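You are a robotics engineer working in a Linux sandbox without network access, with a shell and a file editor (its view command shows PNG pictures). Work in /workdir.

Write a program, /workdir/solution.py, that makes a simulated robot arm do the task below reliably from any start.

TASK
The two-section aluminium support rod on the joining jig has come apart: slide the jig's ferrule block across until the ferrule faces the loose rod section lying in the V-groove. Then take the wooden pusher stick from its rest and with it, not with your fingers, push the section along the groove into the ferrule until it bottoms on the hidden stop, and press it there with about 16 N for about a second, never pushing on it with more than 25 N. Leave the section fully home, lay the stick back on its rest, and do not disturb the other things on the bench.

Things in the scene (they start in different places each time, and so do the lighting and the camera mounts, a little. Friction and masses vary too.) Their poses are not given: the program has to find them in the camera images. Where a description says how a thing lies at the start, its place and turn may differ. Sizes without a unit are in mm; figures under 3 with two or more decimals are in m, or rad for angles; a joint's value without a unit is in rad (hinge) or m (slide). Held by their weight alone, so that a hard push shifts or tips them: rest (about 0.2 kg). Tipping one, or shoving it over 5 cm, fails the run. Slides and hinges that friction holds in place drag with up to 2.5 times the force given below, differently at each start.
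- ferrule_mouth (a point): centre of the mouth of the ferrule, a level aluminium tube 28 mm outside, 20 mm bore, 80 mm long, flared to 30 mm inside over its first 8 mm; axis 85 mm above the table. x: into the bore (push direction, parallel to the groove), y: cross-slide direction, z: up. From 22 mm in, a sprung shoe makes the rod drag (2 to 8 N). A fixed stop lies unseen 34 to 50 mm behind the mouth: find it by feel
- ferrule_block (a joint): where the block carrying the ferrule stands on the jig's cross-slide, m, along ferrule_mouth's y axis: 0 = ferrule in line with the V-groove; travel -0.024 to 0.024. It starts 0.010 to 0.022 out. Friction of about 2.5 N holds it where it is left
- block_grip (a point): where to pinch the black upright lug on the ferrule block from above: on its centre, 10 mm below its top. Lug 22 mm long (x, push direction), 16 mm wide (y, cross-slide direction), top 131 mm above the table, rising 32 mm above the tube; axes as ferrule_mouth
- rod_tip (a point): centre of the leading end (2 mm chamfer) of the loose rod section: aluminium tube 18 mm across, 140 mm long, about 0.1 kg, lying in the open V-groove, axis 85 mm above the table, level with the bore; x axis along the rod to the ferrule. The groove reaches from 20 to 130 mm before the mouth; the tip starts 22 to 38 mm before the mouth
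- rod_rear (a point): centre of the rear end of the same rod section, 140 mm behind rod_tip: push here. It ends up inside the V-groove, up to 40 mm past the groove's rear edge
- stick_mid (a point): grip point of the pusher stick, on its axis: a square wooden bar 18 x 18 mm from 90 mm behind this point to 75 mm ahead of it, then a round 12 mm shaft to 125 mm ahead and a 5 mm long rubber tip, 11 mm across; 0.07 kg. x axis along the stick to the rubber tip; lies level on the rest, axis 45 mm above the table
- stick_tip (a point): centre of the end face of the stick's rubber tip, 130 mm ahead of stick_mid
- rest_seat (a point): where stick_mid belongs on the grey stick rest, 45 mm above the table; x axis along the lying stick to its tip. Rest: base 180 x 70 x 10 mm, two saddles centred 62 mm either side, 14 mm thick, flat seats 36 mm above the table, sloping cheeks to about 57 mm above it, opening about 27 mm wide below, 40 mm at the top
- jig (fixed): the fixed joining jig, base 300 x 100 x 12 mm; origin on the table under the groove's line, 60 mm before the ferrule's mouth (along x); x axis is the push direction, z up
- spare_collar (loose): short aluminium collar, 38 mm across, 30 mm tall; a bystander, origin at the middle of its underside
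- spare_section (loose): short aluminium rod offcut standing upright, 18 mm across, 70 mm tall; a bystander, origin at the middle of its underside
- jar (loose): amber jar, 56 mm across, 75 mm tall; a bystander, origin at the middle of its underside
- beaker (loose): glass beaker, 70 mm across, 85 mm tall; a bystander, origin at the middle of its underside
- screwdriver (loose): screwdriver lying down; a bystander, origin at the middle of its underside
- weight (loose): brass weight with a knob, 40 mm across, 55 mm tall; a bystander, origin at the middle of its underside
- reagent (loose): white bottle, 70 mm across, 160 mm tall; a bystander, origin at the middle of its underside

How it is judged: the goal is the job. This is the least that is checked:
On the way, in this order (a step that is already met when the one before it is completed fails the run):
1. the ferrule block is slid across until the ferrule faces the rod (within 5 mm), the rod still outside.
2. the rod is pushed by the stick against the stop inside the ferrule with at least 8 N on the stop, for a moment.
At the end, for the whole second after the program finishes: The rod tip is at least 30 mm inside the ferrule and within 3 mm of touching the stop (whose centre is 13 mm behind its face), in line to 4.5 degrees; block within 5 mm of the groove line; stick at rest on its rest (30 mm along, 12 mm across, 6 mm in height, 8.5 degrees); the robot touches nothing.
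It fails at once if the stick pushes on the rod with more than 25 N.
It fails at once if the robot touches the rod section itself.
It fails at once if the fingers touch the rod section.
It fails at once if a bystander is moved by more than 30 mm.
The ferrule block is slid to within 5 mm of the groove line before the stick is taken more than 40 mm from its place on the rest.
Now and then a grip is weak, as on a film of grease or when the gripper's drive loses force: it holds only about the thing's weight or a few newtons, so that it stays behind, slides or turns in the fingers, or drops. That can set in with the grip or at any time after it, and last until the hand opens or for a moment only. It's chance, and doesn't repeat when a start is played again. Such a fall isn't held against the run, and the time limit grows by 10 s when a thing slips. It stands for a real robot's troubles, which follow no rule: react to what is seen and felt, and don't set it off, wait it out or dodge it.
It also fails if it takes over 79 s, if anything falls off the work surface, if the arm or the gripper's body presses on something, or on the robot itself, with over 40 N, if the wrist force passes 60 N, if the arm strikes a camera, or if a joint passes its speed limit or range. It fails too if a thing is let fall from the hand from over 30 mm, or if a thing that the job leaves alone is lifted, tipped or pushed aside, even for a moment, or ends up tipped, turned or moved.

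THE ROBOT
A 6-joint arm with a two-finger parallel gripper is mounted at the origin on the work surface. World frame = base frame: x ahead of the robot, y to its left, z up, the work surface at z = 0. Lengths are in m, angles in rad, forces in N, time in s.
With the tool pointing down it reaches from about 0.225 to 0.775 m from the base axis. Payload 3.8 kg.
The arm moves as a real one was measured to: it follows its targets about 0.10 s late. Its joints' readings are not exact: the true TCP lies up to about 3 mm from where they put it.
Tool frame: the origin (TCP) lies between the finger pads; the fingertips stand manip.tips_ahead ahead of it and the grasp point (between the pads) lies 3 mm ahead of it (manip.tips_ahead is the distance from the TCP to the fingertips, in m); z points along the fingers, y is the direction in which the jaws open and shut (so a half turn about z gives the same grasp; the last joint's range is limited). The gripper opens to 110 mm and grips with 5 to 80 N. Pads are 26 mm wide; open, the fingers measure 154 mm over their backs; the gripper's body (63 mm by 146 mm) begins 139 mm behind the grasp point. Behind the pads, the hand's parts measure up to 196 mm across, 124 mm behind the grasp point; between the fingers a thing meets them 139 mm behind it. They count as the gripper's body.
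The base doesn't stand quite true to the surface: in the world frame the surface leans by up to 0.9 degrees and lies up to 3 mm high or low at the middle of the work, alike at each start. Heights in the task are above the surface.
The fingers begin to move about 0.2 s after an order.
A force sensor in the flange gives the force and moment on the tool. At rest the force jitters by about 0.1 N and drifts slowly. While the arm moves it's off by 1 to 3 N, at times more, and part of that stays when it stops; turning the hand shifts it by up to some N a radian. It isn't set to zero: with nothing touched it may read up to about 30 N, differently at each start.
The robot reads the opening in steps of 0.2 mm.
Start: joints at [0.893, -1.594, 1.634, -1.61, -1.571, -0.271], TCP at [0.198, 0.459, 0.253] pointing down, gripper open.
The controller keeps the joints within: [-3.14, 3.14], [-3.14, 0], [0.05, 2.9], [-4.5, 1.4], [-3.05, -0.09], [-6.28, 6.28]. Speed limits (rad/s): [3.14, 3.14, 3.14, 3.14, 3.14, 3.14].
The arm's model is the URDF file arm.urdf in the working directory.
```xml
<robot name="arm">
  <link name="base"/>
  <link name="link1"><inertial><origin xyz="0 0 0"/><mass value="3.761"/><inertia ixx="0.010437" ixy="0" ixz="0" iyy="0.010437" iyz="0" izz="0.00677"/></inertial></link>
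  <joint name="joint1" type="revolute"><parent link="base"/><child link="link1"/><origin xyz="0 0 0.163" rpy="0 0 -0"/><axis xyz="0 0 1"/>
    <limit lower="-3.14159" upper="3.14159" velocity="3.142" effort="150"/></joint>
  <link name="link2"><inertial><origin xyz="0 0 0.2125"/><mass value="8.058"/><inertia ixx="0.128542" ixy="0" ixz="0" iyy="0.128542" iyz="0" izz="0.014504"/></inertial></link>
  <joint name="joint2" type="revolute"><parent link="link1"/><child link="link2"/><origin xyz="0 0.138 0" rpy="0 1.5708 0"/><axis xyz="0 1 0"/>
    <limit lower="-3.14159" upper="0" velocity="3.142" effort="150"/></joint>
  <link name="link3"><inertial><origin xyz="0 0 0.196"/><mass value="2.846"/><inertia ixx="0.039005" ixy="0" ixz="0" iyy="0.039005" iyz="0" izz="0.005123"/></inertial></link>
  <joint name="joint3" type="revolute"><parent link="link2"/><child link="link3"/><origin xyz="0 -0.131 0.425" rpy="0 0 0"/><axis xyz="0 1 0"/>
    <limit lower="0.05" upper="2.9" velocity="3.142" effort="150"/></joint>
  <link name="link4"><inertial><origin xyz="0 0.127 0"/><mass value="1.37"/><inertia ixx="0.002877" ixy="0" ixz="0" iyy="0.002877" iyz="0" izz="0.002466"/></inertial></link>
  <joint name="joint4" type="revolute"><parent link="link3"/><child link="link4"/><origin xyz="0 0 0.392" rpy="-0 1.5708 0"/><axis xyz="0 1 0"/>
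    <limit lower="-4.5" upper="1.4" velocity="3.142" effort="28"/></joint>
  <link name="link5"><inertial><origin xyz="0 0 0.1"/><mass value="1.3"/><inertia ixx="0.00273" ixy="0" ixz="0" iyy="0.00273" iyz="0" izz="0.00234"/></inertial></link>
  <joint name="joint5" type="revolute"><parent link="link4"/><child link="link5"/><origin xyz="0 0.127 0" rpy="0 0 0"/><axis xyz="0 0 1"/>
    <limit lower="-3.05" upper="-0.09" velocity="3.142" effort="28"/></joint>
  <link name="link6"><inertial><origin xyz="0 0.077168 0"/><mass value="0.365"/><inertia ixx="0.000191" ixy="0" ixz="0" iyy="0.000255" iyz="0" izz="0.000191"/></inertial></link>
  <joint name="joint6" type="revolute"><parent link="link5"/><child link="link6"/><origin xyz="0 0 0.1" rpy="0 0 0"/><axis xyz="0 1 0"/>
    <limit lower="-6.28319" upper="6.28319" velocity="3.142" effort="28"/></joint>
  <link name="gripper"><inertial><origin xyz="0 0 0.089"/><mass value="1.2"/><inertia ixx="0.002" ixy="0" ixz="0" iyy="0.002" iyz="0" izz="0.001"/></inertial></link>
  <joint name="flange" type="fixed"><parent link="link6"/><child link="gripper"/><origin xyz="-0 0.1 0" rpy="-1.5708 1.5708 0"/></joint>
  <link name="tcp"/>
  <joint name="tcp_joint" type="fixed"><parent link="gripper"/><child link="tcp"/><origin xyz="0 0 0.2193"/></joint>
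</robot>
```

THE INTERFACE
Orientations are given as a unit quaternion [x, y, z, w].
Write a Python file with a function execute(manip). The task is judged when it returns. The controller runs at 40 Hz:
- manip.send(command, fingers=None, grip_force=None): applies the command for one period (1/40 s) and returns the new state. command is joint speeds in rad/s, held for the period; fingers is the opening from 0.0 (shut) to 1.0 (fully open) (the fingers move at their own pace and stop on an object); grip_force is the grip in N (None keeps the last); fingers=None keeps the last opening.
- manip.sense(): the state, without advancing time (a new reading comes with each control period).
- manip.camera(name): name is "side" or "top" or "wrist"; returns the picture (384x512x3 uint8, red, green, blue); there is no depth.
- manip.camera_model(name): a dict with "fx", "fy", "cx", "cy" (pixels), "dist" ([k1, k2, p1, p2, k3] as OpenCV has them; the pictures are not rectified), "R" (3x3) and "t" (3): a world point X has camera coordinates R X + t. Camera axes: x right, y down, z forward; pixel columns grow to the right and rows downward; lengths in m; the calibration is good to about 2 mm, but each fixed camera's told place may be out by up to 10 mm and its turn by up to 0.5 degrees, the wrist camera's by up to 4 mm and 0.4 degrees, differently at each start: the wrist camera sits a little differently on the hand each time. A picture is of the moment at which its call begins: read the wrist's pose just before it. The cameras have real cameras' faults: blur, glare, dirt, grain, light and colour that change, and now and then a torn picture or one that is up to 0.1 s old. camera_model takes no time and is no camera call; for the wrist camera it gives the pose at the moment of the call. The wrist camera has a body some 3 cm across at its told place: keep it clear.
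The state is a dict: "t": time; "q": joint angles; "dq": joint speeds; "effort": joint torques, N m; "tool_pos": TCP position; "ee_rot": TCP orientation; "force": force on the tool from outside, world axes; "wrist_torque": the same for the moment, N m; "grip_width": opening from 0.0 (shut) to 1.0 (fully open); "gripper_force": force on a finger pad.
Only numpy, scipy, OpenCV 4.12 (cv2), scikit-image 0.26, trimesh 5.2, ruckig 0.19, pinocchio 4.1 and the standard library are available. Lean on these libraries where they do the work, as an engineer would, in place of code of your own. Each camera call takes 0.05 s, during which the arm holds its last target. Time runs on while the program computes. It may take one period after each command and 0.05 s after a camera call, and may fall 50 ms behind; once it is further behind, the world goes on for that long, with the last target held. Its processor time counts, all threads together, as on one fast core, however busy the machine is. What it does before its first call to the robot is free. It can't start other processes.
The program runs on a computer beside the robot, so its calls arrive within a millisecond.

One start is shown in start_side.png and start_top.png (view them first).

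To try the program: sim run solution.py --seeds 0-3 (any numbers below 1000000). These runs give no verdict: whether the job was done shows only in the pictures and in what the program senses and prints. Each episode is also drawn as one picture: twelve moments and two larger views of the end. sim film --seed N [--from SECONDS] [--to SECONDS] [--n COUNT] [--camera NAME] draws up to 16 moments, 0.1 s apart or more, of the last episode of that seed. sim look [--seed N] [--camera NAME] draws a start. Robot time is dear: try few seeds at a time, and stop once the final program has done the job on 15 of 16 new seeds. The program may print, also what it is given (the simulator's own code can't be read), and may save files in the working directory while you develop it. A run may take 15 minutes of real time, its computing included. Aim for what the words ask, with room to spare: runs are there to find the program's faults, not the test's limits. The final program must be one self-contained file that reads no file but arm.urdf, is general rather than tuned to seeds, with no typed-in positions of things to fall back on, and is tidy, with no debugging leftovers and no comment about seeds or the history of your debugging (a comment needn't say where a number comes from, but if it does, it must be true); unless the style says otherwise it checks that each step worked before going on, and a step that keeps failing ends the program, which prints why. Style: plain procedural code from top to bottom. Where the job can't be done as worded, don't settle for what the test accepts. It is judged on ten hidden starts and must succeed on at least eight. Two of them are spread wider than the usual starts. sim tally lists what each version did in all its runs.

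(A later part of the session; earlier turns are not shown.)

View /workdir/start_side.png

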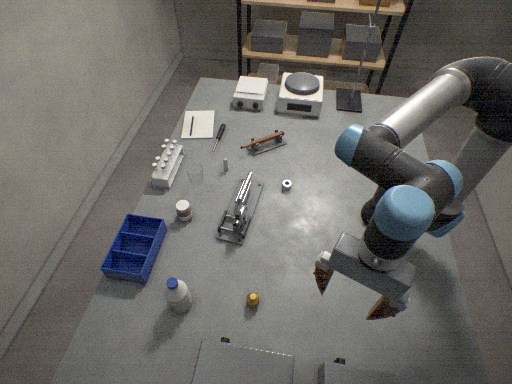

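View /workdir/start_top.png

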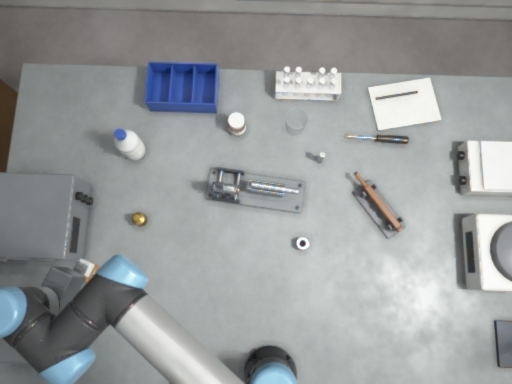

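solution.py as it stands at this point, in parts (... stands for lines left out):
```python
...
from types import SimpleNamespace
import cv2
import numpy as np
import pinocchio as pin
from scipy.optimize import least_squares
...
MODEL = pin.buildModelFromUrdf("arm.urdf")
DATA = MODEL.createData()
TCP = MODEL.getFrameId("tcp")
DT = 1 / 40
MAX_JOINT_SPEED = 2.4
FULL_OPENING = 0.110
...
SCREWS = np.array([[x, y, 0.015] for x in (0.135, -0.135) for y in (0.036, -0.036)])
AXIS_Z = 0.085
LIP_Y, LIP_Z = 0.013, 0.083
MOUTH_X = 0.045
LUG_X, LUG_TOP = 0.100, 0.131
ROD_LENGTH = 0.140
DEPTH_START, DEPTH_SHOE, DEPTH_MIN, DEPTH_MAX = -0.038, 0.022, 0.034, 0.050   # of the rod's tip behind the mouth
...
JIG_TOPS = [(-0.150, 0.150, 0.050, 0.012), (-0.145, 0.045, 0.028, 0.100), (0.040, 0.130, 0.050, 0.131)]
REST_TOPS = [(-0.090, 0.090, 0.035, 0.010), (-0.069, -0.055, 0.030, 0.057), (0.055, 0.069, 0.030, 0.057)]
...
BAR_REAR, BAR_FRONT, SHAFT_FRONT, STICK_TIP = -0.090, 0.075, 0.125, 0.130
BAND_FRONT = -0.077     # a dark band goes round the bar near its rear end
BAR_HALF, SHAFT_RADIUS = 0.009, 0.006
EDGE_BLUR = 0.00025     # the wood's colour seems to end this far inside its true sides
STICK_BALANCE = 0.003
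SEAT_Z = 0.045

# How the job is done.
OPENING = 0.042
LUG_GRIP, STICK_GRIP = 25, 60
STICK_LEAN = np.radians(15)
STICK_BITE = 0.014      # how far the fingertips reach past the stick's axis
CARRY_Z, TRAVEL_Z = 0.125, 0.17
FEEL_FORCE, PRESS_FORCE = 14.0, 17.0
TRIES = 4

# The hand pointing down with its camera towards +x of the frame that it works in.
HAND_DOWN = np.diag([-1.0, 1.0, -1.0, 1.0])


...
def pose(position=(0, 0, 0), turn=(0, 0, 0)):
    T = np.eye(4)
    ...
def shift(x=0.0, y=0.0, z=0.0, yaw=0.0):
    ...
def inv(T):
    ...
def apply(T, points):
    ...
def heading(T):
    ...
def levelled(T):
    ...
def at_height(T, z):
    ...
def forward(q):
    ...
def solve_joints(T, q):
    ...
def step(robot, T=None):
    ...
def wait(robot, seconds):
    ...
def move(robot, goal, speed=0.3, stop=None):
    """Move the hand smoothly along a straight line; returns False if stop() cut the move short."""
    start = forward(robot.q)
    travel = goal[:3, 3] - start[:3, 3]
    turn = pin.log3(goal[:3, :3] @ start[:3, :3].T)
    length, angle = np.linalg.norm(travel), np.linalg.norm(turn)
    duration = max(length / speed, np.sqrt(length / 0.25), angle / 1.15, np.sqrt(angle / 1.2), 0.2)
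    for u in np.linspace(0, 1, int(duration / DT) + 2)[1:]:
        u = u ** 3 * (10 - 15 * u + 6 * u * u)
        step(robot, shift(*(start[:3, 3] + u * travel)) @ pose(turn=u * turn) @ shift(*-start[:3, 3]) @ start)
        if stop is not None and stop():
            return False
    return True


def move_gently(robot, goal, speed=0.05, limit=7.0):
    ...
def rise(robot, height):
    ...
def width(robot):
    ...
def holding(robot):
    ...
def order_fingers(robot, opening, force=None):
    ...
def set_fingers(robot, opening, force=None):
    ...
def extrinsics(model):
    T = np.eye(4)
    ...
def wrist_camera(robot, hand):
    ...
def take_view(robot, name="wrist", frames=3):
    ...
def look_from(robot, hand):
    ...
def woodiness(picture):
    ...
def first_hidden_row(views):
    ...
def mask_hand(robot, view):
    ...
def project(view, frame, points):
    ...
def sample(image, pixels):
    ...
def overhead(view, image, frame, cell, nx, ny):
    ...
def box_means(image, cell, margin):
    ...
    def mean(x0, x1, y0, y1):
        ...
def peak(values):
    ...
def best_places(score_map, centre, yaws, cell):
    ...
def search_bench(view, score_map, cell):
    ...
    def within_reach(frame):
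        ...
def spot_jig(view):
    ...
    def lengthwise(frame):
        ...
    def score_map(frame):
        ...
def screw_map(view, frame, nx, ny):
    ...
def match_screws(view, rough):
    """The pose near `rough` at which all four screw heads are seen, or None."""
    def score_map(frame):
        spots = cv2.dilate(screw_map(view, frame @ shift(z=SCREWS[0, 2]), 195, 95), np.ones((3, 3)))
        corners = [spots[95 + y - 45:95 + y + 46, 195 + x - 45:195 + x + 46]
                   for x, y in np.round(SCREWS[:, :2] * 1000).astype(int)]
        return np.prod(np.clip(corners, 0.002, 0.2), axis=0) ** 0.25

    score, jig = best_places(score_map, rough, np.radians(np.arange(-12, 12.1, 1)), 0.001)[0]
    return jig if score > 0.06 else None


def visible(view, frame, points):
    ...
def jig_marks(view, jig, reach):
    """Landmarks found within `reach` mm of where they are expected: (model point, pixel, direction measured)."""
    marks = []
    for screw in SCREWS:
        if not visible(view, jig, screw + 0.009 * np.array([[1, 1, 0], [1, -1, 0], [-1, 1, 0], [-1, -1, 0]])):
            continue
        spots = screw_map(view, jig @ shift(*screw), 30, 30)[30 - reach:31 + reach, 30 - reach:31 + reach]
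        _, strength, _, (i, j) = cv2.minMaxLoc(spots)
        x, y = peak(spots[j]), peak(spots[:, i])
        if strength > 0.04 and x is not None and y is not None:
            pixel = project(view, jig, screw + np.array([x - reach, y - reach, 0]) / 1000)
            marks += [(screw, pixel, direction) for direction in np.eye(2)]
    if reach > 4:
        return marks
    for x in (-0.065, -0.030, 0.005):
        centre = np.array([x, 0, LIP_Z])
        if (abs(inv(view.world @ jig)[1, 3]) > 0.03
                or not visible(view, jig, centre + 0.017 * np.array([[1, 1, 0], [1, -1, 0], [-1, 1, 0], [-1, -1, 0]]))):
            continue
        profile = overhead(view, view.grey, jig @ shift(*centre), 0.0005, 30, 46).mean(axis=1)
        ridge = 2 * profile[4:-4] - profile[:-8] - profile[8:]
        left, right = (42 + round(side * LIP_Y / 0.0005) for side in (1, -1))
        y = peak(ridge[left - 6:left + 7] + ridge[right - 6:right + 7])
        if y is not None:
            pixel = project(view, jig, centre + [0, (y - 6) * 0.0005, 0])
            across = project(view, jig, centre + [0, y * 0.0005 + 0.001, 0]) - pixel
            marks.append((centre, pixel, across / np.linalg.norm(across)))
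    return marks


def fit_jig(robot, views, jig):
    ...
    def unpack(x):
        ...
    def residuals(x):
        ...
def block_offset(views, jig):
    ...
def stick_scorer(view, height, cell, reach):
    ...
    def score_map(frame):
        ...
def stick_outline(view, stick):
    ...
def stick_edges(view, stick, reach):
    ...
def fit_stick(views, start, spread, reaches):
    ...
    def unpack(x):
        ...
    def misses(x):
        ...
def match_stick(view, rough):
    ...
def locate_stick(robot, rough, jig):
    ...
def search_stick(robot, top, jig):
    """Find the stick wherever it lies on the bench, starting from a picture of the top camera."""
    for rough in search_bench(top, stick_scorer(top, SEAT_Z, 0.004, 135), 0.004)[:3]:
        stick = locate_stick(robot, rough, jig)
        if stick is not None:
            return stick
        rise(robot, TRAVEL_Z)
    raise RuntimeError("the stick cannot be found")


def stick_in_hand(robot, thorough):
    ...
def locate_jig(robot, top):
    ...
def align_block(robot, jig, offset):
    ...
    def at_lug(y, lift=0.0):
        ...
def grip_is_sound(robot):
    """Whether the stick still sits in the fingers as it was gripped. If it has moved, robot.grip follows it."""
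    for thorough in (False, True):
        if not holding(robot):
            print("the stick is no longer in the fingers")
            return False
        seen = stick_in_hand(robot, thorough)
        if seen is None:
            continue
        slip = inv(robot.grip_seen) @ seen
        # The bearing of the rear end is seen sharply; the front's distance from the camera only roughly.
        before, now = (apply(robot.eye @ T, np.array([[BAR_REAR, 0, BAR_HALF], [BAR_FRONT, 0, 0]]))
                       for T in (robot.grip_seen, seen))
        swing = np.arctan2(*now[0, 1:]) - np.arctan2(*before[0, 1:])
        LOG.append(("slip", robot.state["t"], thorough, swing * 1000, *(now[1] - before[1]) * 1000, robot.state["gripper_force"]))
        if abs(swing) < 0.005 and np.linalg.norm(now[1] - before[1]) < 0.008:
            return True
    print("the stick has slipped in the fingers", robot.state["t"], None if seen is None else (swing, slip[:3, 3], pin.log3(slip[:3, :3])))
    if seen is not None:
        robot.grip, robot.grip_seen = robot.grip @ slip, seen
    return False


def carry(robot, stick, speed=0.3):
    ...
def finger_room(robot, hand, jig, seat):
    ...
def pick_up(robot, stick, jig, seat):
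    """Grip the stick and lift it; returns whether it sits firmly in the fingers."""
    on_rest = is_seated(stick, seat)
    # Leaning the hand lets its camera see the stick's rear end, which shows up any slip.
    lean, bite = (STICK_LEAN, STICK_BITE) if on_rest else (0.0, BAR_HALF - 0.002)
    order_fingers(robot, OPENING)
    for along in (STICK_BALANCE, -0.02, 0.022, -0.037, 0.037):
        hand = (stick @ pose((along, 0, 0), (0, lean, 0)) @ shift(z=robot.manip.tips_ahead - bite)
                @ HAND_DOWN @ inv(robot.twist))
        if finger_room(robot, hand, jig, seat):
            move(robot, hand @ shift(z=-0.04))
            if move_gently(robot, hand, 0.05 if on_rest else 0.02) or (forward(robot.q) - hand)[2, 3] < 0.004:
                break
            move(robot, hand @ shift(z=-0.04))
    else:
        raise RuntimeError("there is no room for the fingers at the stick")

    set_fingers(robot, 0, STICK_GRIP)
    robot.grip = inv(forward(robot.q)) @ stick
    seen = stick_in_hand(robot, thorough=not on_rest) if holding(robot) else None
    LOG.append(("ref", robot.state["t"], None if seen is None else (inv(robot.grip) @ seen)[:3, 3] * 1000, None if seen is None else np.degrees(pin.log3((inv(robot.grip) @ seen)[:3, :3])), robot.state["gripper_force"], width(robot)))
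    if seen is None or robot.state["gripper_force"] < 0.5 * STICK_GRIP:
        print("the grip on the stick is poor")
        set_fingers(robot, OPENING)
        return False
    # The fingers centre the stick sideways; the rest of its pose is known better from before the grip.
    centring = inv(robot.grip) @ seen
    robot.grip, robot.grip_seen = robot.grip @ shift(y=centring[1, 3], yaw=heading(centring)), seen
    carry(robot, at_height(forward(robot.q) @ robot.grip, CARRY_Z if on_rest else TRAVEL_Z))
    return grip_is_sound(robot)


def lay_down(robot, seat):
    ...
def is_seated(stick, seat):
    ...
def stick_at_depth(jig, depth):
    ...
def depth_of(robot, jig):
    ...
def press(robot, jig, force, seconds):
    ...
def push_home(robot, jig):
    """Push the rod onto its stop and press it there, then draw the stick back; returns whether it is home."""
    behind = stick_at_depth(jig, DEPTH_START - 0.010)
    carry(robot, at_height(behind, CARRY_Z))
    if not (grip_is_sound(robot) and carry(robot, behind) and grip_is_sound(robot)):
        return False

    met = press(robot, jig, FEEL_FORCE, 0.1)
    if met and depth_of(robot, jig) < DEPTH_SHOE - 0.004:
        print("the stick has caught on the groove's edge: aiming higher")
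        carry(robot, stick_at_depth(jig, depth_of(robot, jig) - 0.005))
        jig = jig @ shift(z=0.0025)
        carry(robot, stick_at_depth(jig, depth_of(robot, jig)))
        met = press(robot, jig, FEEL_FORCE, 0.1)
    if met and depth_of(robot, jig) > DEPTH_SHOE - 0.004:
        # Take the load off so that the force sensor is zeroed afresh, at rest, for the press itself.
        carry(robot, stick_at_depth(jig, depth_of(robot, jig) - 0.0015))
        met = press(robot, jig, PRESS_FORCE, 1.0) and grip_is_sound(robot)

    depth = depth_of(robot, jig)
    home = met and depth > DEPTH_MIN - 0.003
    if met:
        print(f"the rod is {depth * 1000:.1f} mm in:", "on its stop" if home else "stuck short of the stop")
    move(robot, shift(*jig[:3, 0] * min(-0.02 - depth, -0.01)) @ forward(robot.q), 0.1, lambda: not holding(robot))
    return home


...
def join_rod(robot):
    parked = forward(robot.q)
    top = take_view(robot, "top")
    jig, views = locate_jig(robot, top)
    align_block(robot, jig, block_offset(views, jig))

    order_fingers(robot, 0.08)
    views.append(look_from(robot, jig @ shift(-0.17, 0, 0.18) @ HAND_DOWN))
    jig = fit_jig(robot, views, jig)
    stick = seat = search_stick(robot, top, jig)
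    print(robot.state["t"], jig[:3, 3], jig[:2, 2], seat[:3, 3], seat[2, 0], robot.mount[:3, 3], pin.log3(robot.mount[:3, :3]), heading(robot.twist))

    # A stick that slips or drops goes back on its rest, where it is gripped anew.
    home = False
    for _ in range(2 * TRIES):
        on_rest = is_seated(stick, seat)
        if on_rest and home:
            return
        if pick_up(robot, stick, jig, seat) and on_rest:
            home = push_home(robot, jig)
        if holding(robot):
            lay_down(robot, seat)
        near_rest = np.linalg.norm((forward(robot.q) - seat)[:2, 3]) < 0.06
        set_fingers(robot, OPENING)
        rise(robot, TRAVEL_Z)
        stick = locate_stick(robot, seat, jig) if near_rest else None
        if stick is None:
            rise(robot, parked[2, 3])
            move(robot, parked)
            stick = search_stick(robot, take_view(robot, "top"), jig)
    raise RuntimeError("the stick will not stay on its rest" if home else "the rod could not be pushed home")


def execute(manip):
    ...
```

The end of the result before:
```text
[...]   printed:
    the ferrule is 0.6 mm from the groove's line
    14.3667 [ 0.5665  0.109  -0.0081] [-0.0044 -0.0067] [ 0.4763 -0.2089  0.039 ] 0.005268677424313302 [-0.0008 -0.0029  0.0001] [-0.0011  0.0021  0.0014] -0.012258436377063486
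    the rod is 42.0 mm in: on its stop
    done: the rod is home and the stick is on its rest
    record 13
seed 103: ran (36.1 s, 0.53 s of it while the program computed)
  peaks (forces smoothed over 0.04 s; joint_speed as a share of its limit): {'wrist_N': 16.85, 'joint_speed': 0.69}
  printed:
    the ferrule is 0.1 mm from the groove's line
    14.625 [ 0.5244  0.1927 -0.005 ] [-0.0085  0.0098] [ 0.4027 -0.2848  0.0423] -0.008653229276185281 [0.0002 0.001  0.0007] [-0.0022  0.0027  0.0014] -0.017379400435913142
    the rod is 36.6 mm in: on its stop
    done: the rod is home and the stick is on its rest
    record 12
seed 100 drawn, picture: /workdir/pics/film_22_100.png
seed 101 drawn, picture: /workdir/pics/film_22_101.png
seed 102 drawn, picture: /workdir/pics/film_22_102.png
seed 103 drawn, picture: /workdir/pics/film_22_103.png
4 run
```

```bash
cd /workdir; cat > dev/sum.py <<'E'
import pickle,sys,numpy as np
np.set_printoptions(precision=1,suppress=True,linewidth=200)
for n in sys.argv[1:]:
    st,p,L=pickle.load(open(f'data/run_{n}.pkl','rb'))
    P=np.array([l[1:] for l in L if l[0]=='push']); S=np.array([l[1:] for l in L if l[0]=='slip'],float)
    m=lambda a,b,c=2:P[(P[:,1]>a)&(P[:,1]<b),c]
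    hi=P[:,2]>16; 
    print(n,'free %.1f mouth %.1f bump %.1f@%.0f drag %.1f lat %.1f press %.2fs'%(m(-20,-5).mean(),m(-2,15).max(),m(20,33).max(),m(20,33,1)[m(20,33).argmax()],np.median(m(30,35)),np.abs(P[:,3:]).max(),np.ptp(P[hi,0])),'swing',np.abs(S[:,2]).max().round(1),'front',np.linalg.norm(S[:,3:6],axis=1).max().round(1),'thorough',S[:,1].sum(),[ (l[2],l[3]) for l in L if l[0]=='ref'][0])
E
python3 dev/sum.py 2 6 7 8 9 10 11 12 13 14
```

View /workdir/pics/film_22_103.png

```text
2 free 0.4 mouth 1.4 bump 2.9@25 drag 1.6 lat 1.1 press 1.12s swing 2.4 front 2.8 thorough 0.0 (array([-2.8,  0. , -1.8]), array([0. , 1.2, 0.6]))
6 free 0.8 mouth 1.6 bump 4.6@29 drag 2.2 lat 1.1 press 1.07s swing 1.1 front 2.7 thorough 0.0 (array([2.5, 1.7, 3.2]), array([-0. , -0.6, -0.1]))
7 free 1.1 mouth 1.5 bump 5.1@30 drag 2.2 lat 1.1 press 1.07s swing 0.3 front 4.3 thorough 0.0 (array([-1.8, -0.9,  1.3]), array([-0. , -0.8,  0.1]))
8 free 0.8 mouth 1.1 bump 4.2@29 drag 2.2 lat 1.6 press 1.08s swing 42.5 front 9.1 thorough 1.0 (array([ 2.6, -0.5,  3.2]), array([-0. ,  0.2, -0.3]))
9 free 0.6 mouth 1.3 bump 2.5@32 drag 2.2 lat 1.1 press 1.08s swing 4.2 front 4.9 thorough 0.0 (array([-0.3, -0.2,  2. ]), array([-0. , -0.1, -0.1]))
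10 free 0.9 mouth 1.3 bump 4.0@28 drag 1.7 lat 1.5 press 1.12s swing 28.9 front 8.0 thorough 2.0 (array([ 2.3, -0.6,  2.1]), array([0. , 0.7, 0.2]))
11 free 0.8 mouth 1.3 bump 4.4@29 drag 2.0 lat 1.4 press 1.12s swing 1.2 front 3.4 thorough 0.0 (array([-0.2,  0.4,  1.2]), array([-0. , -0.2, -0.1]))
12 free 1.2 mouth 1.4 bump 4.3@29 drag 2.0 lat 1.3 press 1.07s swing 0.7 front 3.4 thorough 0.0 (array([ 1.3, -0.4,  3.4]), array([-0. , -1.3,  0.1]))
13 free 1.1 mouth 1.4 bump 4.5@29 drag 2.1 lat 1.1 press 1.08s swing 3.2 front 4.6 thorough 0.0 (array([-1.5,  0.6,  1.2]), array([-0. , -0.5,  0.1]))
14 free 0.7 mouth 1.2 bump 3.7@29 drag 1.7 lat 1.2 press 1.07s swing 0.9 front 5.1 thorough 0.0 (array([1.2, 0. , 3.2]), array([-0. , -0.5,  0. ]))
```

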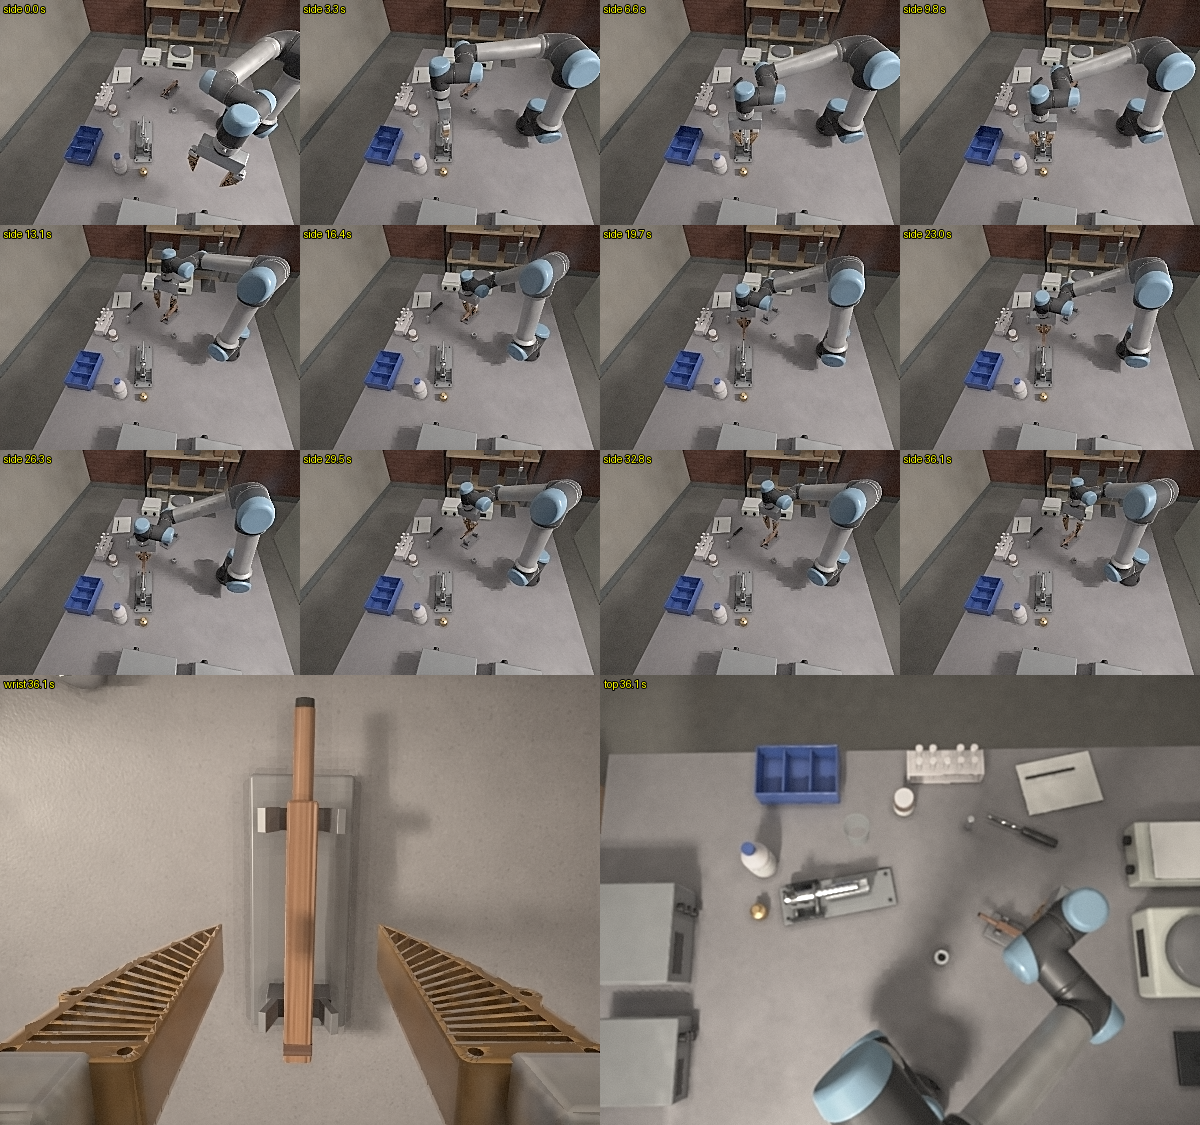

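```bash
cd /workdir; cp solution.py dev/with_logs.py; python3 - <<'E'
s=open('solution.py').read()
def rep(a,b):
    global s
    assert s.count(a)==1,(s.count(a),a); s=s.replace(a,b)
s=''.join(l for l in s.splitlines(True) if 'LOG.append' not in l and 'print(robot.state["t"], jig' not in l)
a=s.index('    print("the stick has slipped'); b=s.index('\n',a)
s=s[:a]+'    print("the stick has slipped in the fingers")'+s[b:]
rep('''    length, angle =''','''    if abs(robot.q[5] - turn[2]) > 4.7 and abs(turn[2]) > 1.5:
        turn *= 1 - 2 * np.pi / np.linalg.norm(turn)      # the long way round unwinds the last joint
    length, angle =''')
rep("14.0, 17.0","14.0, 16.5")
rep("score > 0.06","score > 0.05")
rep("DEPTH_MIN - 0.003","DEPTH_MIN - 0.002")
rep("0.004, 135), 0.004)[:3]","0.004, 135), 0.004)[:2]")
rep('''            across = project(view, jig, centre + [0, y * 0.0005 + 0.001, 0]) - pixel
''','''            across = project(view, jig, centre + [0, 0.01, 0]) - pixel
''')
open('solution.py','w').write(s)
E
cat -n solution.py; awk 'length>120' solution.py
```

```text
     1	"""Join the two-section support rod: line up the ferrule, push the rod home with the stick, put the stick back.
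     2	
     3	Poses are 4x4 matrices, lengths are in m. The jig's frame lies on the table under the middle of its base plate
     4	with x along the push; the stick's frame is at stick_mid with x towards the rubber tip.
     5	"""
     6	from types import SimpleNamespace
     7	
     8	import cv2
     9	import numpy as np
    10	import pinocchio as pin
    11	from scipy.optimize import least_squares
    12	
    13	cv2.setNumThreads(1)
    14	MODEL = pin.buildModelFromUrdf("arm.urdf")
    15	DATA = MODEL.createData()
    16	TCP = MODEL.getFrameId("tcp")
    17	DT = 1 / 40
    18	MAX_JOINT_SPEED = 2.4
    19	FULL_OPENING = 0.110
    20	
    21	# The jig, in its own frame.
    22	SCREWS = np.array([[x, y, 0.015] for x in (0.135, -0.135) for y in (0.036, -0.036)])
    23	AXIS_Z = 0.085
    24	LIP_Y, LIP_Z = 0.013, 0.083
    25	MOUTH_X = 0.045
    26	LUG_X, LUG_TOP = 0.100, 0.131
    27	ROD_LENGTH = 0.140
    28	DEPTH_START, DEPTH_SHOE, DEPTH_MIN, DEPTH_MAX = -0.038, 0.022, 0.034, 0.050   # of the rod's tip behind the mouth
    29	
    30	# Tops of the jig and of the rest that the fingers must miss: from x, to x, half width, height.
    31	JIG_TOPS = [(-0.150, 0.150, 0.050, 0.012), (-0.145, 0.045, 0.028, 0.100), (0.040, 0.130, 0.050, 0.131)]
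    32	REST_TOPS = [(-0.090, 0.090, 0.035, 0.010), (-0.069, -0.055, 0.030, 0.057), (0.055, 0.069, 0.030, 0.057)]
    33	
    34	# The stick, in its own frame.
    35	BAR_REAR, BAR_FRONT, SHAFT_FRONT, STICK_TIP = -0.090, 0.075, 0.125, 0.130
    36	BAND_FRONT = -0.077     # a dark band goes round the bar near its rear end
    37	BAR_HALF, SHAFT_RADIUS = 0.009, 0.006
    38	EDGE_BLUR = 0.00025     # the wood's colour seems to end this far inside its true sides
    39	STICK_BALANCE = 0.003
    40	SEAT_Z = 0.045
    41	
    42	# How the job is done.
    43	OPENING = 0.042
    44	LUG_GRIP, STICK_GRIP = 25, 60
    45	STICK_LEAN = np.radians(15)
    46	STICK_BITE = 0.014      # how far the fingertips reach past the stick's axis
    47	CARRY_Z, TRAVEL_Z = 0.125, 0.17
    48	FEEL_FORCE, PRESS_FORCE = 14.0, 16.5
    49	TRIES = 4
    50	
    51	# The hand pointing down with its camera towards +x of the frame that it works in.
    52	HAND_DOWN = np.diag([-1.0, 1.0, -1.0, 1.0])
    53	
    54	
    55	# ---------------------------------------------------------------- geometry
    56	
    57	def pose(position=(0, 0, 0), turn=(0, 0, 0)):
    58	    T = np.eye(4)
    59	    T[:3, :3] = pin.exp3(np.array(turn, float))
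    60	    T[:3, 3] = position
    61	    return T
    62	
    63	
    64	def shift(x=0.0, y=0.0, z=0.0, yaw=0.0):
    65	    return pose((x, y, z), (0, 0, yaw))
    66	
    67	
    68	def inv(T):
    69	    return np.linalg.inv(T)
    70	
    71	
    72	def apply(T, points):
    73	    return points @ T[:3, :3].T + T[:3, 3]
    74	
    75	
    76	def heading(T):
    77	    return np.arctan2(T[1, 0], T[0, 0])
    78	
    79	
    80	def levelled(T):
    81	    return shift(*T[:3, 3], yaw=heading(T))
    82	
    83	
    84	def at_height(T, z):
    85	    return shift(z=z - T[2, 3]) @ T
    86	
    87	
    88	# ---------------------------------------------------------------- arm
    89	
    90	def forward(q):
    91	    pin.framesForwardKinematics(MODEL, DATA, q)
    92	    return DATA.oMf[TCP].homogeneous.copy()
    93	
    94	
    95	def solve_joints(T, q):
    96	    for _ in range(15):
    97	        now = forward(q)
    98	        error = np.r_[T[:3, 3] - now[:3, 3], pin.log3(T[:3, :3] @ now[:3, :3].T)]
    99	        if np.abs(error).max() < 1e-6:
   100	            return q
   101	        J = pin.computeFrameJacobian(MODEL, DATA, q, TCP, pin.LOCAL_WORLD_ALIGNED)
   102	        q = q + np.linalg.solve(J.T @ J + 1e-8 * np.eye(6), J.T @ error)
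   103	    raise RuntimeError(f"cannot reach {T[:3, 3].round(3)}")
   104	
   105	
   106	def step(robot, T=None):
   107	    """Take the hand's target to T (or hold it) for one control period."""
   108	    speed = np.zeros(6) if T is None else (solve_joints(T, robot.q) - robot.q) / DT
   109	    speed /= max(1.0, np.abs(speed).max() / MAX_JOINT_SPEED)
   110	    q = robot.q + speed * DT
   111	    if (q < MODEL.lowerPositionLimit + 0.03).any() or (q > MODEL.upperPositionLimit - 0.03).any():
   112	        raise RuntimeError("a joint would leave its range")
   113	    robot.q = q
   114	    robot.state = robot.manip.send(speed)
   115	
   116	
   117	def wait(robot, seconds):
   118	    """Hold still; returns the mean force over the last few periods."""
   119	    forces = []
   120	    for _ in range(max(1, round(seconds / DT))):
   121	        step(robot)
   122	        forces.append(robot.state["force"])
   123	    return np.mean(forces[-4:], axis=0)
   124	
   125	
   126	def move(robot, goal, speed=0.3, stop=None):
   127	    """Move the hand smoothly along a straight line; returns False if stop() cut the move short."""
   128	    start = forward(robot.q)
   129	    travel = goal[:3, 3] - start[:3, 3]
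   130	    turn = pin.log3(goal[:3, :3] @ start[:3, :3].T)
   131	    if abs(robot.q[5] - turn[2]) > 4.7 and abs(turn[2]) > 1.5:
   132	        turn *= 1 - 2 * np.pi / np.linalg.norm(turn)      # the long way round unwinds the last joint
   133	    length, angle = np.linalg.norm(travel), np.linalg.norm(turn)
   134	    duration = max(length / speed, np.sqrt(length / 0.25), angle / 1.15, np.sqrt(angle / 1.2), 0.2)
   135	    for u in np.linspace(0, 1, int(duration / DT) + 2)[1:]:
   136	        u = u ** 3 * (10 - 15 * u + 6 * u * u)
   137	        step(robot, shift(*(start[:3, 3] + u * travel)) @ pose(turn=u * turn) @ shift(*-start[:3, 3]) @ start)
   138	        if stop is not None and stop():
   139	            return False
   140	    return True
   141	
   142	
   143	def move_gently(robot, goal, speed=0.05, limit=7.0):
   144	    """Move, giving way if the hand meets something; returns whether the goal was reached."""
   145	    zero = wait(robot, 0.2)
   146	    reached = move(robot, goal, speed, lambda: np.linalg.norm(robot.state["force"] - zero) > limit)
   147	    if not reached:
   148	        step(robot, forward(robot.state["q"]))
   149	        wait(robot, 0.15)
   150	    return reached
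   151	
   152	
   153	def rise(robot, height):
   154	    hand = forward(robot.q)
   155	    if hand[2, 3] < height:
   156	        move(robot, at_height(hand, height))
   157	
   158	
   159	def width(robot):
   160	    return robot.state["grip_width"] * FULL_OPENING
   161	
   162	
   163	def holding(robot):
   164	    return 0.008 < width(robot) < 0.022
   165	
   166	
   167	def order_fingers(robot, opening, force=None):
   168	    robot.state = robot.manip.send(np.zeros(6), fingers=opening / FULL_OPENING, grip_force=force)
   169	
   170	
   171	def set_fingers(robot, opening, force=None):
   172	    """Open or close the fingers and wait until they stand still."""
   173	    order_fingers(robot, opening, force)
   174	    wait(robot, 0.3)
   175	    for _ in range(15):
   176	        before = width(robot)
   177	        wait(robot, 0.1)
   178	        if abs(width(robot) - before) < 0.0005:
   179	            return
   180	
   181	
   182	# ---------------------------------------------------------------- pictures
   183	
   184	def extrinsics(model):
   185	    T = np.eye(4)
   186	    T[:3, :3], T[:3, 3] = model["R"], model["t"]
   187	    return T
   188	
   189	
   190	def wrist_camera(robot, hand):
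   191	    """World to wrist camera, with the camera's mounting and the hand's true turn about its axis allowed for."""
   192	    return robot.mount @ robot.eye @ inv(hand @ robot.twist)
   193	
   194	
   195	def take_view(robot, name="wrist", frames=3):
   196	    """A picture with its camera model. The median of three frames removes a torn one and some grain."""
   197	    model = robot.manip.camera_model(name)
   198	    hand = forward(robot.manip.sense()["q"])
   199	    pictures = [robot.manip.camera(name) for _ in range(frames)]
   200	    if frames == 3:
   201	        a, b, c = pictures
   202	        pictures = [np.maximum(np.minimum(a, b), np.minimum(np.maximum(a, b), c))]
   203	    picture = pictures[0].astype(np.float32)
   204	    view = SimpleNamespace(
   205	        picture=picture, world=extrinsics(model), hand=hand,
   206	        K=np.array([[model["fx"], 0, model["cx"]], [0, model["fy"], model["cy"]], [0, 0, 1]]),
   207	        grey=np.log(cv2.cvtColor(picture, cv2.COLOR_RGB2GRAY) + 4), wood=woodiness(picture),
   208	        clear=np.ones(picture.shape[:2], np.float32))
   209	    if name == "wrist":
   210	        view.world = wrist_camera(robot, hand)
   211	        mask_hand(robot, view)
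   212	    return view
   213	
   214	
   215	def look_from(robot, hand):
   216	    move(robot, hand)
   217	    wait(robot, 0.25)
   218	    return take_view(robot)
   219	
   220	
   221	def woodiness(picture):
   222	    """How much redder than the grey bench each pixel is, whatever the exposure and the light's colour."""
   223	    white = np.median(picture[:240:8, ::8].reshape(-1, 3), axis=0) + 1
   224	    return cv2.GaussianBlur(picture @ (np.array([1, -0.5, -0.5]) / white).astype(np.float32), (0, 0), 0.8)
   225	
   226	
   227	def first_hidden_row(views):
   228	    """The gripper's body may cover the foot of the wrist picture: its edge is at the same row in all views."""
   229	    start = 345
   230	    edges = np.min([np.abs(np.diff(view.grey[start:, 200:320].mean(axis=1))) for view in views], axis=0)
   231	    return start + int(edges.argmax()) - 2 if edges.max() > 0.02 else len(views[0].grey)
   232	
   233	
   234	def mask_hand(robot, view):
   235	    view.clear[robot.hidden_row:] = 0
   236	    tip = robot.manip.tips_ahead + 0.003
   237	    inner = width(robot) / 2 - 0.002
   238	    for side in (1, -1):
   239	        corners = np.array([[x, side * (inner + y), z] for x in (-0.017, 0.017)
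   240	                            for y, z in ((0, tip), (0.008, tip), (0, -0.11), (0.05, -0.11))])
   241	        outline = cv2.convexHull(project(view, view.hand @ robot.twist, corners).astype(np.int32))
   242	        cv2.fillConvexPoly(view.clear, outline, 0.0)
   243	
   244	
   245	def project(view, frame, points):
   246	    seen = apply(view.world @ frame, points) @ view.K.T
   247	    return seen[..., :2] / seen[..., 2:]
   248	
   249	
   250	def sample(image, pixels):
   251	    return cv2.remap(image, pixels.astype(np.float32), None, cv2.INTER_LINEAR)
   252	
   253	
   254	def overhead(view, image, frame, cell, nx, ny):
   255	    """The image as it falls on the frame's xy plane, reaching nx and ny cells either side of the origin."""
   256	    plane = np.array([[cell, 0, -nx * cell], [0, cell, -ny * cell], [0, 0, 0], [0, 0, 1]])
   257	    return cv2.warpPerspective(image, view.K @ (view.world @ frame)[:3] @ plane, (2 * nx + 1, 2 * ny + 1),
   258	                               flags=cv2.INTER_LINEAR | cv2.WARP_INVERSE_MAP, borderMode=cv2.BORDER_REPLICATE)
   259	
   260	
   261	def box_means(image, cell, margin):
   262	    """A function that gives, for each origin at least `margin` cells inside the image, its mean over a box (mm)."""
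   263	    total = cv2.integral(image, sdepth=cv2.CV_32F)
   264	    rows, columns = image.shape[0] - 2 * margin, image.shape[1] - 2 * margin
   265	
   266	    def mean(x0, x1, y0, y1):
   267	        x0, x1, y0, y1 = (round(mm / 1000 / cell) + margin + end for mm, end in ((x0, 0), (x1, 1), (y0, 0), (y1, 1)))
   268	        a, b, c, d = (total[y:y + rows, x:x + columns] for y in (y0, y1) for x in (x0, x1))
   269	        return (a - b - c + d) / ((x1 - x0) * (y1 - y0))
   270	    return mean
   271	
   272	
   273	def peak(values):
   274	    """The fractional index of the highest value, or None if it lies at an end."""
   275	    i = int(np.argmax(values))
   276	    if i in (0, len(values) - 1):
   277	        return None
   278	    a, b, c = values[i - 1:i + 2]
   279	    return i + 0.5 * (a - c) / (a - 2 * b + c - 1e-12)
   280	
   281	
   282	def best_places(score_map, centre, yaws, cell):
   283	    """For each yaw about the centre, the place where score_map(frame) is highest; as (score, pose), best first."""
   284	    places = []
   285	    for yaw in yaws:
   286	        frame = centre @ shift(yaw=yaw)
   287	        scores = score_map(frame)
   288	        _, score, _, (i, j) = cv2.minMaxLoc(scores)
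   289	        places.append((score, frame @ shift((i - scores.shape[1] // 2) * cell, (j - scores.shape[0] // 2) * cell)))
   290	    return sorted(places, key=lambda place: -place[0])
   291	
   292	
   293	def search_bench(view, score_map, cell):
   294	    """The most likely places within the arm's reach, in a picture from the top camera."""
   295	    def within_reach(frame):
   296	        scores = score_map(frame)
   297	        base = apply(inv(frame), np.zeros(3)) / cell + len(scores) // 2
   298	        j, i = np.ogrid[:len(scores), :len(scores)]
   299	        square = ((i - base[0]) * cell) ** 2 + ((j - base[1]) * cell) ** 2
   300	        return np.where((square > 0.2 ** 2) & (square < 0.8 ** 2), scores, np.float32(-9))
   301	
   302	    camera = inv(view.world)
   303	    centre = camera[:3, 3] - camera[:3, 2] * camera[2, 3] / camera[2, 2]
   304	    distinct = []
   305	    for _, place in best_places(within_reach, shift(*centre), np.radians(np.arange(0, 360, 6)), cell):
   306	        if all(np.linalg.norm((place - other)[:3, 3]) > 0.06 or place[:3, 0] @ other[:3, 0] < 0 for other in distinct):
   307	            distinct.append(place)
   308	    return distinct
   309	
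   310	
   311	# ---------------------------------------------------------------- seeing the jig
   312	
   313	def spot_jig(view):
   314	    """Rough poses of the jig, best first: its edges, dark cheeks and bright rod must all be there."""
   315	    cell, reach, margin = 0.004, 175, 40
   316	    grey = cv2.GaussianBlur(view.grey, (0, 0), 0.6)
   317	    noise = 4 * float(np.median(cv2.Sobel(grey, -1, 1, 0) ** 2 + cv2.Sobel(grey, -1, 0, 1) ** 2)) + 1e-6
   318	    detail = grey - cv2.GaussianBlur(grey, (0, 0), 10)
   319	    detail = np.tanh(detail / np.sqrt(cv2.GaussianBlur(detail ** 2, (0, 0), 15) + 4 * np.median(detail ** 2) + 1e-6))
   320	
   321	    def lengthwise(frame):
   322	        image = overhead(view, grey, frame, cell, reach, reach)
   323	        gx, gy = cv2.Sobel(image, -1, 1, 0) ** 2, cv2.Sobel(image, -1, 0, 1) ** 2
   324	        return box_means((gy - gx) / (gx + gy + noise), cell, margin)
   325	
   326	    def score_map(frame):
   327	        plate, groove = lengthwise(frame @ shift(z=0.012)), lengthwise(frame @ shift(z=0.08))
   328	        shade = box_means(overhead(view, detail, frame @ shift(z=0.06), cell, reach, reach), cell, margin)
   329	        parts = [plate(-140, 140, 46, 54), plate(-140, 140, -54, -46), -plate(-152, -146, -44, 44),
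   330	                 -plate(28, 60, -40, 40), groove(-110, 15, -10, 10), -shade(60, 110, 32, 48),
< truncated lines 331-554 >
...-5, 0.05]), (4, 3))
   555	    else:
   556	        # It has fallen: views from either side show how it slants.
   557	        views += [look_from(robot, close @ shift(0, side, 0.02) @ HAND_DOWN) for side in (0.03, -0.03)]
   558	        fit = fit_stick(views, fit.pose, np.array([0.01, 0.01, 0.01, 0.1, 0.05]), (6, 3, 3))
   559	    return fit.pose if fit.good else None
   560	
   561	
   562	def search_stick(robot, top, jig):
   563	    """Find the stick wherever it lies on the bench, starting from a picture of the top camera."""
   564	    for rough in search_bench(top, stick_scorer(top, SEAT_Z, 0.004, 135), 0.004)[:2]:
   565	        stick = locate_stick(robot, rough, jig)
   566	        if stick is not None:
   567	            return stick
   568	        rise(robot, TRAVEL_Z)
   569	    raise RuntimeError("the stick cannot be found")
   570	
   571	
   572	def stick_in_hand(robot, thorough):
   573	    """The stick's pose in the hand as the wrist camera sees it, or None. A thorough look allows for large slips."""
   574	    view = take_view(robot, frames=3 if thorough else 1)
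   575	    slips = [np.eye(4)]
   576	    if thorough:
   577	        slips += [pose((x, 0, 0), (0, pitch, 0)) for x in (-0.03, -0.015, 0, 0.015)
   578	                  for pitch in (-0.6, -0.35, -0.15, 0, 0.15, 0.35, 0.6)]
   579	    fits = [fit_stick([view], view.hand @ robot.grip @ slip, np.array([0.01, 0.003, 0.008, 0.1, 0.03]), (10, 3))
   580	            for slip in slips]
   581	    best = max(fits, key=lambda fit: fit.score)
   582	    return inv(view.hand) @ best.pose if best.good else None
   583	
   584	
   585	# ---------------------------------------------------------------- the ferrule block
   586	
   587	def locate_jig(robot, top):
   588	    """Find the jig and calibrate the wrist camera on it; returns its pose and the views used."""
   589	    for rough in spot_jig(top)[:3]:
   590	        views = [look_from(robot, rough @ shift(0.06, 0, 0.25) @ HAND_DOWN)]
   591	        jig = match_screws(views[0], rough)
   592	        if jig is not None:
   593	            views.append(look_from(robot, jig @ shift(0.06, 0.01, 0.23, yaw=-np.pi / 2) @ HAND_DOWN))
   594	            views.append(look_from(robot, jig @ shift(0.035, 0, 0.18) @ HAND_DOWN))
   595	            robot.hidden_row = first_hidden_row(views[:2])
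   596	            return fit_jig(robot, views, jig), views
   597	    raise RuntimeError("the jig cannot be found")
   598	
   599	
   600	def align_block(robot, jig, offset):
   601	    """Pinch the lug and slide the ferrule block onto the groove's line."""
   602	    def at_lug(y, lift=0.0):
   603	        return jig @ shift(LUG_X, y, LUG_TOP - 0.003 + lift) @ HAND_DOWN
   604	
   605	    for _ in range(TRIES):
   606	        order_fingers(robot, OPENING)
   607	        move(robot, at_lug(offset, 0.035))
   608	        if move_gently(robot, at_lug(offset)):
   609	            set_fingers(robot, 0, LUG_GRIP)
   610	            if holding(robot):
   611	                move_gently(robot, at_lug(0), speed=0.025, limit=15)
   612	                wait(robot, 0.15)
   613	            set_fingers(robot, OPENING)
   614	        move(robot, shift(z=0.035) @ forward(robot.q))
   615	        offset = block_offset([look_from(robot, jig @ shift(0.03, 0, 0.18) @ HAND_DOWN)], jig)
   616	        print(f"the ferrule is {offset * 1000:.1f} mm from the groove's line")
   617	        if abs(offset) < 0.0015:
   618	            return
   619	    raise RuntimeError("the ferrule block will not line up")
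   620	
   621	
   622	# ---------------------------------------------------------------- handling the stick
   623	
   624	def grip_is_sound(robot):
   625	    """Whether the stick still sits in the fingers as it was gripped. If it has moved, robot.grip follows it."""
   626	    for thorough in (False, True):
   627	        if not holding(robot):
   628	            print("the stick is no longer in the fingers")
   629	            return False
   630	        seen = stick_in_hand(robot, thorough)
   631	        if seen is None:
   632	            continue
   633	        slip = inv(robot.grip_seen) @ seen
   634	        # The bearing of the rear end is seen sharply; the front's distance from the camera only roughly.
   635	        before, now = (apply(robot.eye @ T, np.array([[BAR_REAR, 0, BAR_HALF], [BAR_FRONT, 0, 0]]))
   636	                       for T in (robot.grip_seen, seen))
   637	        swing = np.arctan2(*now[0, 1:]) - np.arctan2(*before[0, 1:])
   638	        if abs(swing) < 0.005 and np.linalg.norm(now[1] - before[1]) < 0.008:
   639	            return True
   640	    print("the stick has slipped in the fingers")
   641	    if seen is not None:
   642	        robot.grip, robot.grip_seen = robot.grip @ slip, seen
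   643	    return False
   644	
   645	
   646	def carry(robot, stick, speed=0.3):
   647	    """Take the stick in the hand to a pose; stops and returns False if it drops."""
   648	    return holding(robot) and move(robot, stick @ inv(robot.grip), speed, lambda: not holding(robot))
   649	
   650	
   651	def finger_room(robot, hand, jig, seat):
   652	    """Whether the open fingers can come down to this pose without meeting the jig, the rod or the rest."""
   653	    rest = seat @ shift(z=-SEAT_Z)
   654	    for frame, tops in ((jig, JIG_TOPS), (rest, REST_TOPS)):
   655	        for x0, x1, half_width, height in tops:
   656	            grid = np.mgrid[x0:x1:40j, -half_width:half_width:15j, height:height:1j].reshape(3, -1).T
   657	            x, y, z = apply(inv(hand) @ frame, grid).T
   658	            above_tips = robot.manip.tips_ahead - z
   659	            if ((above_tips > 0.002) & (np.abs(x) < 0.016) & (np.abs(y) < OPENING / 2 + 0.005 + 0.35 * above_tips)).any():
   660	                return False
   661	    return True
   662	
   663	
   664	def pick_up(robot, stick, jig, seat):
   665	    """Grip the stick and lift it; returns whether it sits firmly in the fingers."""
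   666	    on_rest = is_seated(stick, seat)
   667	    # Leaning the hand lets its camera see the stick's rear end, which shows up any slip.
   668	    lean, bite = (STICK_LEAN, STICK_BITE) if on_rest else (0.0, BAR_HALF - 0.002)
   669	    order_fingers(robot, OPENING)
   670	    for along in (STICK_BALANCE, -0.02, 0.022, -0.037, 0.037):
   671	        hand = (stick @ pose((along, 0, 0), (0, lean, 0)) @ shift(z=robot.manip.tips_ahead - bite)
   672	                @ HAND_DOWN @ inv(robot.twist))
   673	        if finger_room(robot, hand, jig, seat):
   674	            move(robot, hand @ shift(z=-0.04))
   675	            if move_gently(robot, hand, 0.05 if on_rest else 0.02) or (forward(robot.q) - hand)[2, 3] < 0.004:
   676	                break
   677	            move(robot, hand @ shift(z=-0.04))
   678	    else:
   679	        raise RuntimeError("there is no room for the fingers at the stick")
   680	
   681	    set_fingers(robot, 0, STICK_GRIP)
   682	    robot.grip = inv(forward(robot.q)) @ stick
   683	    seen = stick_in_hand(robot, thorough=not on_rest) if holding(robot) else None
   684	    if seen is None or robot.state["gripper_force"] < 0.5 * STICK_GRIP:
   685	        print("the grip on the stick is poor")
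   686	        set_fingers(robot, OPENING)
   687	        return False
   688	    # The fingers centre the stick sideways; the rest of its pose is known better from before the grip.
   689	    centring = inv(robot.grip) @ seen
   690	    robot.grip, robot.grip_seen = robot.grip @ shift(y=centring[1, 3], yaw=heading(centring)), seen
   691	    carry(robot, at_height(forward(robot.q) @ robot.grip, CARRY_Z if on_rest else TRAVEL_Z))
   692	    return grip_is_sound(robot)
   693	
   694	
   695	def lay_down(robot, seat):
   696	    """Take the stick back and lower it onto its rest, allowing for any slip on the way."""
   697	    height = max(CARRY_Z, (forward(robot.q) @ robot.grip)[2, 3])
   698	    carry(robot, at_height(forward(robot.q) @ robot.grip, height))
   699	    for waypoint in (at_height(seat, height), seat @ shift(z=0.03), seat @ shift(z=0.015)):
   700	        if holding(robot):
   701	            grip_is_sound(robot)
   702	        if not carry(robot, waypoint):
   703	            return
   704	    goal = seat @ inv(robot.grip)
   705	    if not move_gently(robot, goal, speed=0.015, limit=5):
   706	        # A light grip lets the stick settle into the saddles.
   707	        set_fingers(robot, 0, 5)
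   708	        move_gently(robot, goal, speed=0.01, limit=5)
   709	    wait(robot, 0.1)
   710	
   711	
   712	def is_seated(stick, seat):
   713	    error = inv(seat) @ stick
   714	    return (np.abs(error[:3, 3]) < [0.02, 0.009, 0.004]).all() and error[0, 0] > np.cos(np.radians(5))
   715	
   716	
   717	# ---------------------------------------------------------------- pushing the rod
   718	
   719	def stick_at_depth(jig, depth):
   720	    """The stick's pose when it holds the rod's tip `depth` behind the ferrule's mouth."""
   721	    return jig @ shift(MOUTH_X + depth - ROD_LENGTH - STICK_TIP, 0, AXIS_Z + 0.002)
   722	
   723	
   724	def depth_of(robot, jig):
   725	    return (inv(stick_at_depth(jig, 0)) @ forward(robot.state["q"]) @ robot.grip)[0, 3]
   726	
   727	
   728	def press(robot, jig, force, seconds):
   729	    """Advance until the stick has pushed with `force` for `seconds`; False if the push goes wrong.
   730	
   731	    The speed falls in step with the force still wanting, so the force closes in on its goal from below.
   732	    """
   733	    zero = wait(robot, 0.3)
   734	    depth, held = depth_of(robot, jig), 0.0
   735	    for tick in range(1, round(20 / DT)):
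   736	        felt = (zero - robot.state["force"]) @ jig[:3, :3]
   737	        if np.hypot(*felt[1:]) > 10 or felt[0] > force + 4:
   738	            print("the stick has run into something")
   739	            return False
   740	        if depth > DEPTH_MAX + 0.011:
   741	            print("the stick has not met the stop")
   742	            return False
   743	        held = held + DT if felt[0] > force - 1 else 0.0
   744	        if held > seconds:
   745	            return True
   746	        gain = 0.0016 if depth < DEPTH_SHOE - 0.004 else 0.0009
   747	        depth += DT * gain * (force - felt[0])
   748	        step(robot, stick_at_depth(jig, depth) @ inv(robot.grip))
   749	        if (tick % 14 == 0 or not holding(robot)) and not grip_is_sound(robot):
   750	            return False
   751	    print("the push does not settle")
   752	    return False
   753	
   754	
   755	def push_home(robot, jig):
   756	    """Push the rod onto its stop and press it there, then draw the stick back; returns whether it is home."""
   757	    behind = stick_at_depth(jig, DEPTH_START - 0.010)
   758	    carry(robot, at_height(behind, CARRY_Z))
   759	    if not (grip_is_sound(robot) and carry(robot, behind) and grip_is_sound(robot)):
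   760	        return False
   761	
   762	    met = press(robot, jig, FEEL_FORCE, 0.1)
   763	    if met and depth_of(robot, jig) < DEPTH_SHOE - 0.004:
   764	        print("the stick has caught on the groove's edge: aiming higher")
   765	        carry(robot, stick_at_depth(jig, depth_of(robot, jig) - 0.005))
   766	        jig = jig @ shift(z=0.0025)
   767	        carry(robot, stick_at_depth(jig, depth_of(robot, jig)))
   768	        met = press(robot, jig, FEEL_FORCE, 0.1)
   769	    if met and depth_of(robot, jig) > DEPTH_SHOE - 0.004:
   770	        # Take the load off so that the force sensor is zeroed afresh, at rest, for the press itself.
   771	        carry(robot, stick_at_depth(jig, depth_of(robot, jig) - 0.0015))
   772	        met = press(robot, jig, PRESS_FORCE, 1.0) and grip_is_sound(robot)
   773	
   774	    depth = depth_of(robot, jig)
   775	    home = met and depth > DEPTH_MIN - 0.002
   776	    if met:
   777	        print(f"the rod is {depth * 1000:.1f} mm in:", "on its stop" if home else "stuck short of the stop")
   778	    move(robot, shift(*jig[:3, 0] * min(-0.02 - depth, -0.01)) @ forward(robot.q), 0.1, lambda: not holding(robot))
   779	    return home
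   780	
   781	
   782	# ---------------------------------------------------------------- the job
   783	
   784	def join_rod(robot):
   785	    parked = forward(robot.q)
   786	    top = take_view(robot, "top")
   787	    jig, views = locate_jig(robot, top)
   788	    align_block(robot, jig, block_offset(views, jig))
   789	
   790	    order_fingers(robot, 0.08)
   791	    views.append(look_from(robot, jig @ shift(-0.17, 0, 0.18) @ HAND_DOWN))
   792	    jig = fit_jig(robot, views, jig)
   793	    stick = seat = search_stick(robot, top, jig)
   794	
   795	    # A stick that slips or drops goes back on its rest, where it is gripped anew.
   796	    home = False
   797	    for _ in range(2 * TRIES):
   798	        on_rest = is_seated(stick, seat)
   799	        if on_rest and home:
   800	            return
   801	        if pick_up(robot, stick, jig, seat) and on_rest:
   802	            home = push_home(robot, jig)
   803	        if holding(robot):
   804	            lay_down(robot, seat)
   805	        near_rest = np.linalg.norm((forward(robot.q) - seat)[:2, 3]) < 0.06
   806	        set_fingers(robot, OPENING)
   807	        rise(robot, TRAVEL_Z)
   808	        stick = locate_stick(robot, seat, jig) if near_rest else None
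   809	        if stick is None:
   810	            rise(robot, parked[2, 3])
   811	            move(robot, parked)
   812	            stick = search_stick(robot, take_view(robot, "top"), jig)
   813	    raise RuntimeError("the stick will not stay on its rest" if home else "the rod could not be pushed home")
   814	
   815	
   816	def execute(manip):
   817	    state = manip.sense()
   818	    robot = SimpleNamespace(
   819	        manip=manip, state=state,
   820	        q=np.array(state["q"]),                                                # the joints' targets
   821	        eye=extrinsics(manip.camera_model("wrist")) @ forward(state["q"]),     # hand to wrist camera, as told
   822	        mount=np.eye(4), twist=np.eye(4),                                      # corrections, see wrist_camera
   823	        hidden_row=384,
   824	        grip=None, grip_seen=None)                 # the stick's pose in the hand, and how the camera sees that pose
   825	    try:
   826	        join_rod(robot)
   827	        print("done: the rod is home and the stick is on its rest")
   828	    except RuntimeError as error:
   829	        print(f"stopped: {error}")
        mean = box_means(overhead(view, wood, at_height(frame, height), cell, reach + margin, reach + margin), cell, margin)
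                           score=2 * ends[0] - ends[1] + 20 * sides[0] / max(sides[1], 1) - 6 * np.minimum(miss, 3).mean())
            if ((above_tips > 0.002) & (np.abs(x) < 0.016) & (np.abs(y) < OPENING / 2 + 0.005 + 0.35 * above_tips)).any():
```

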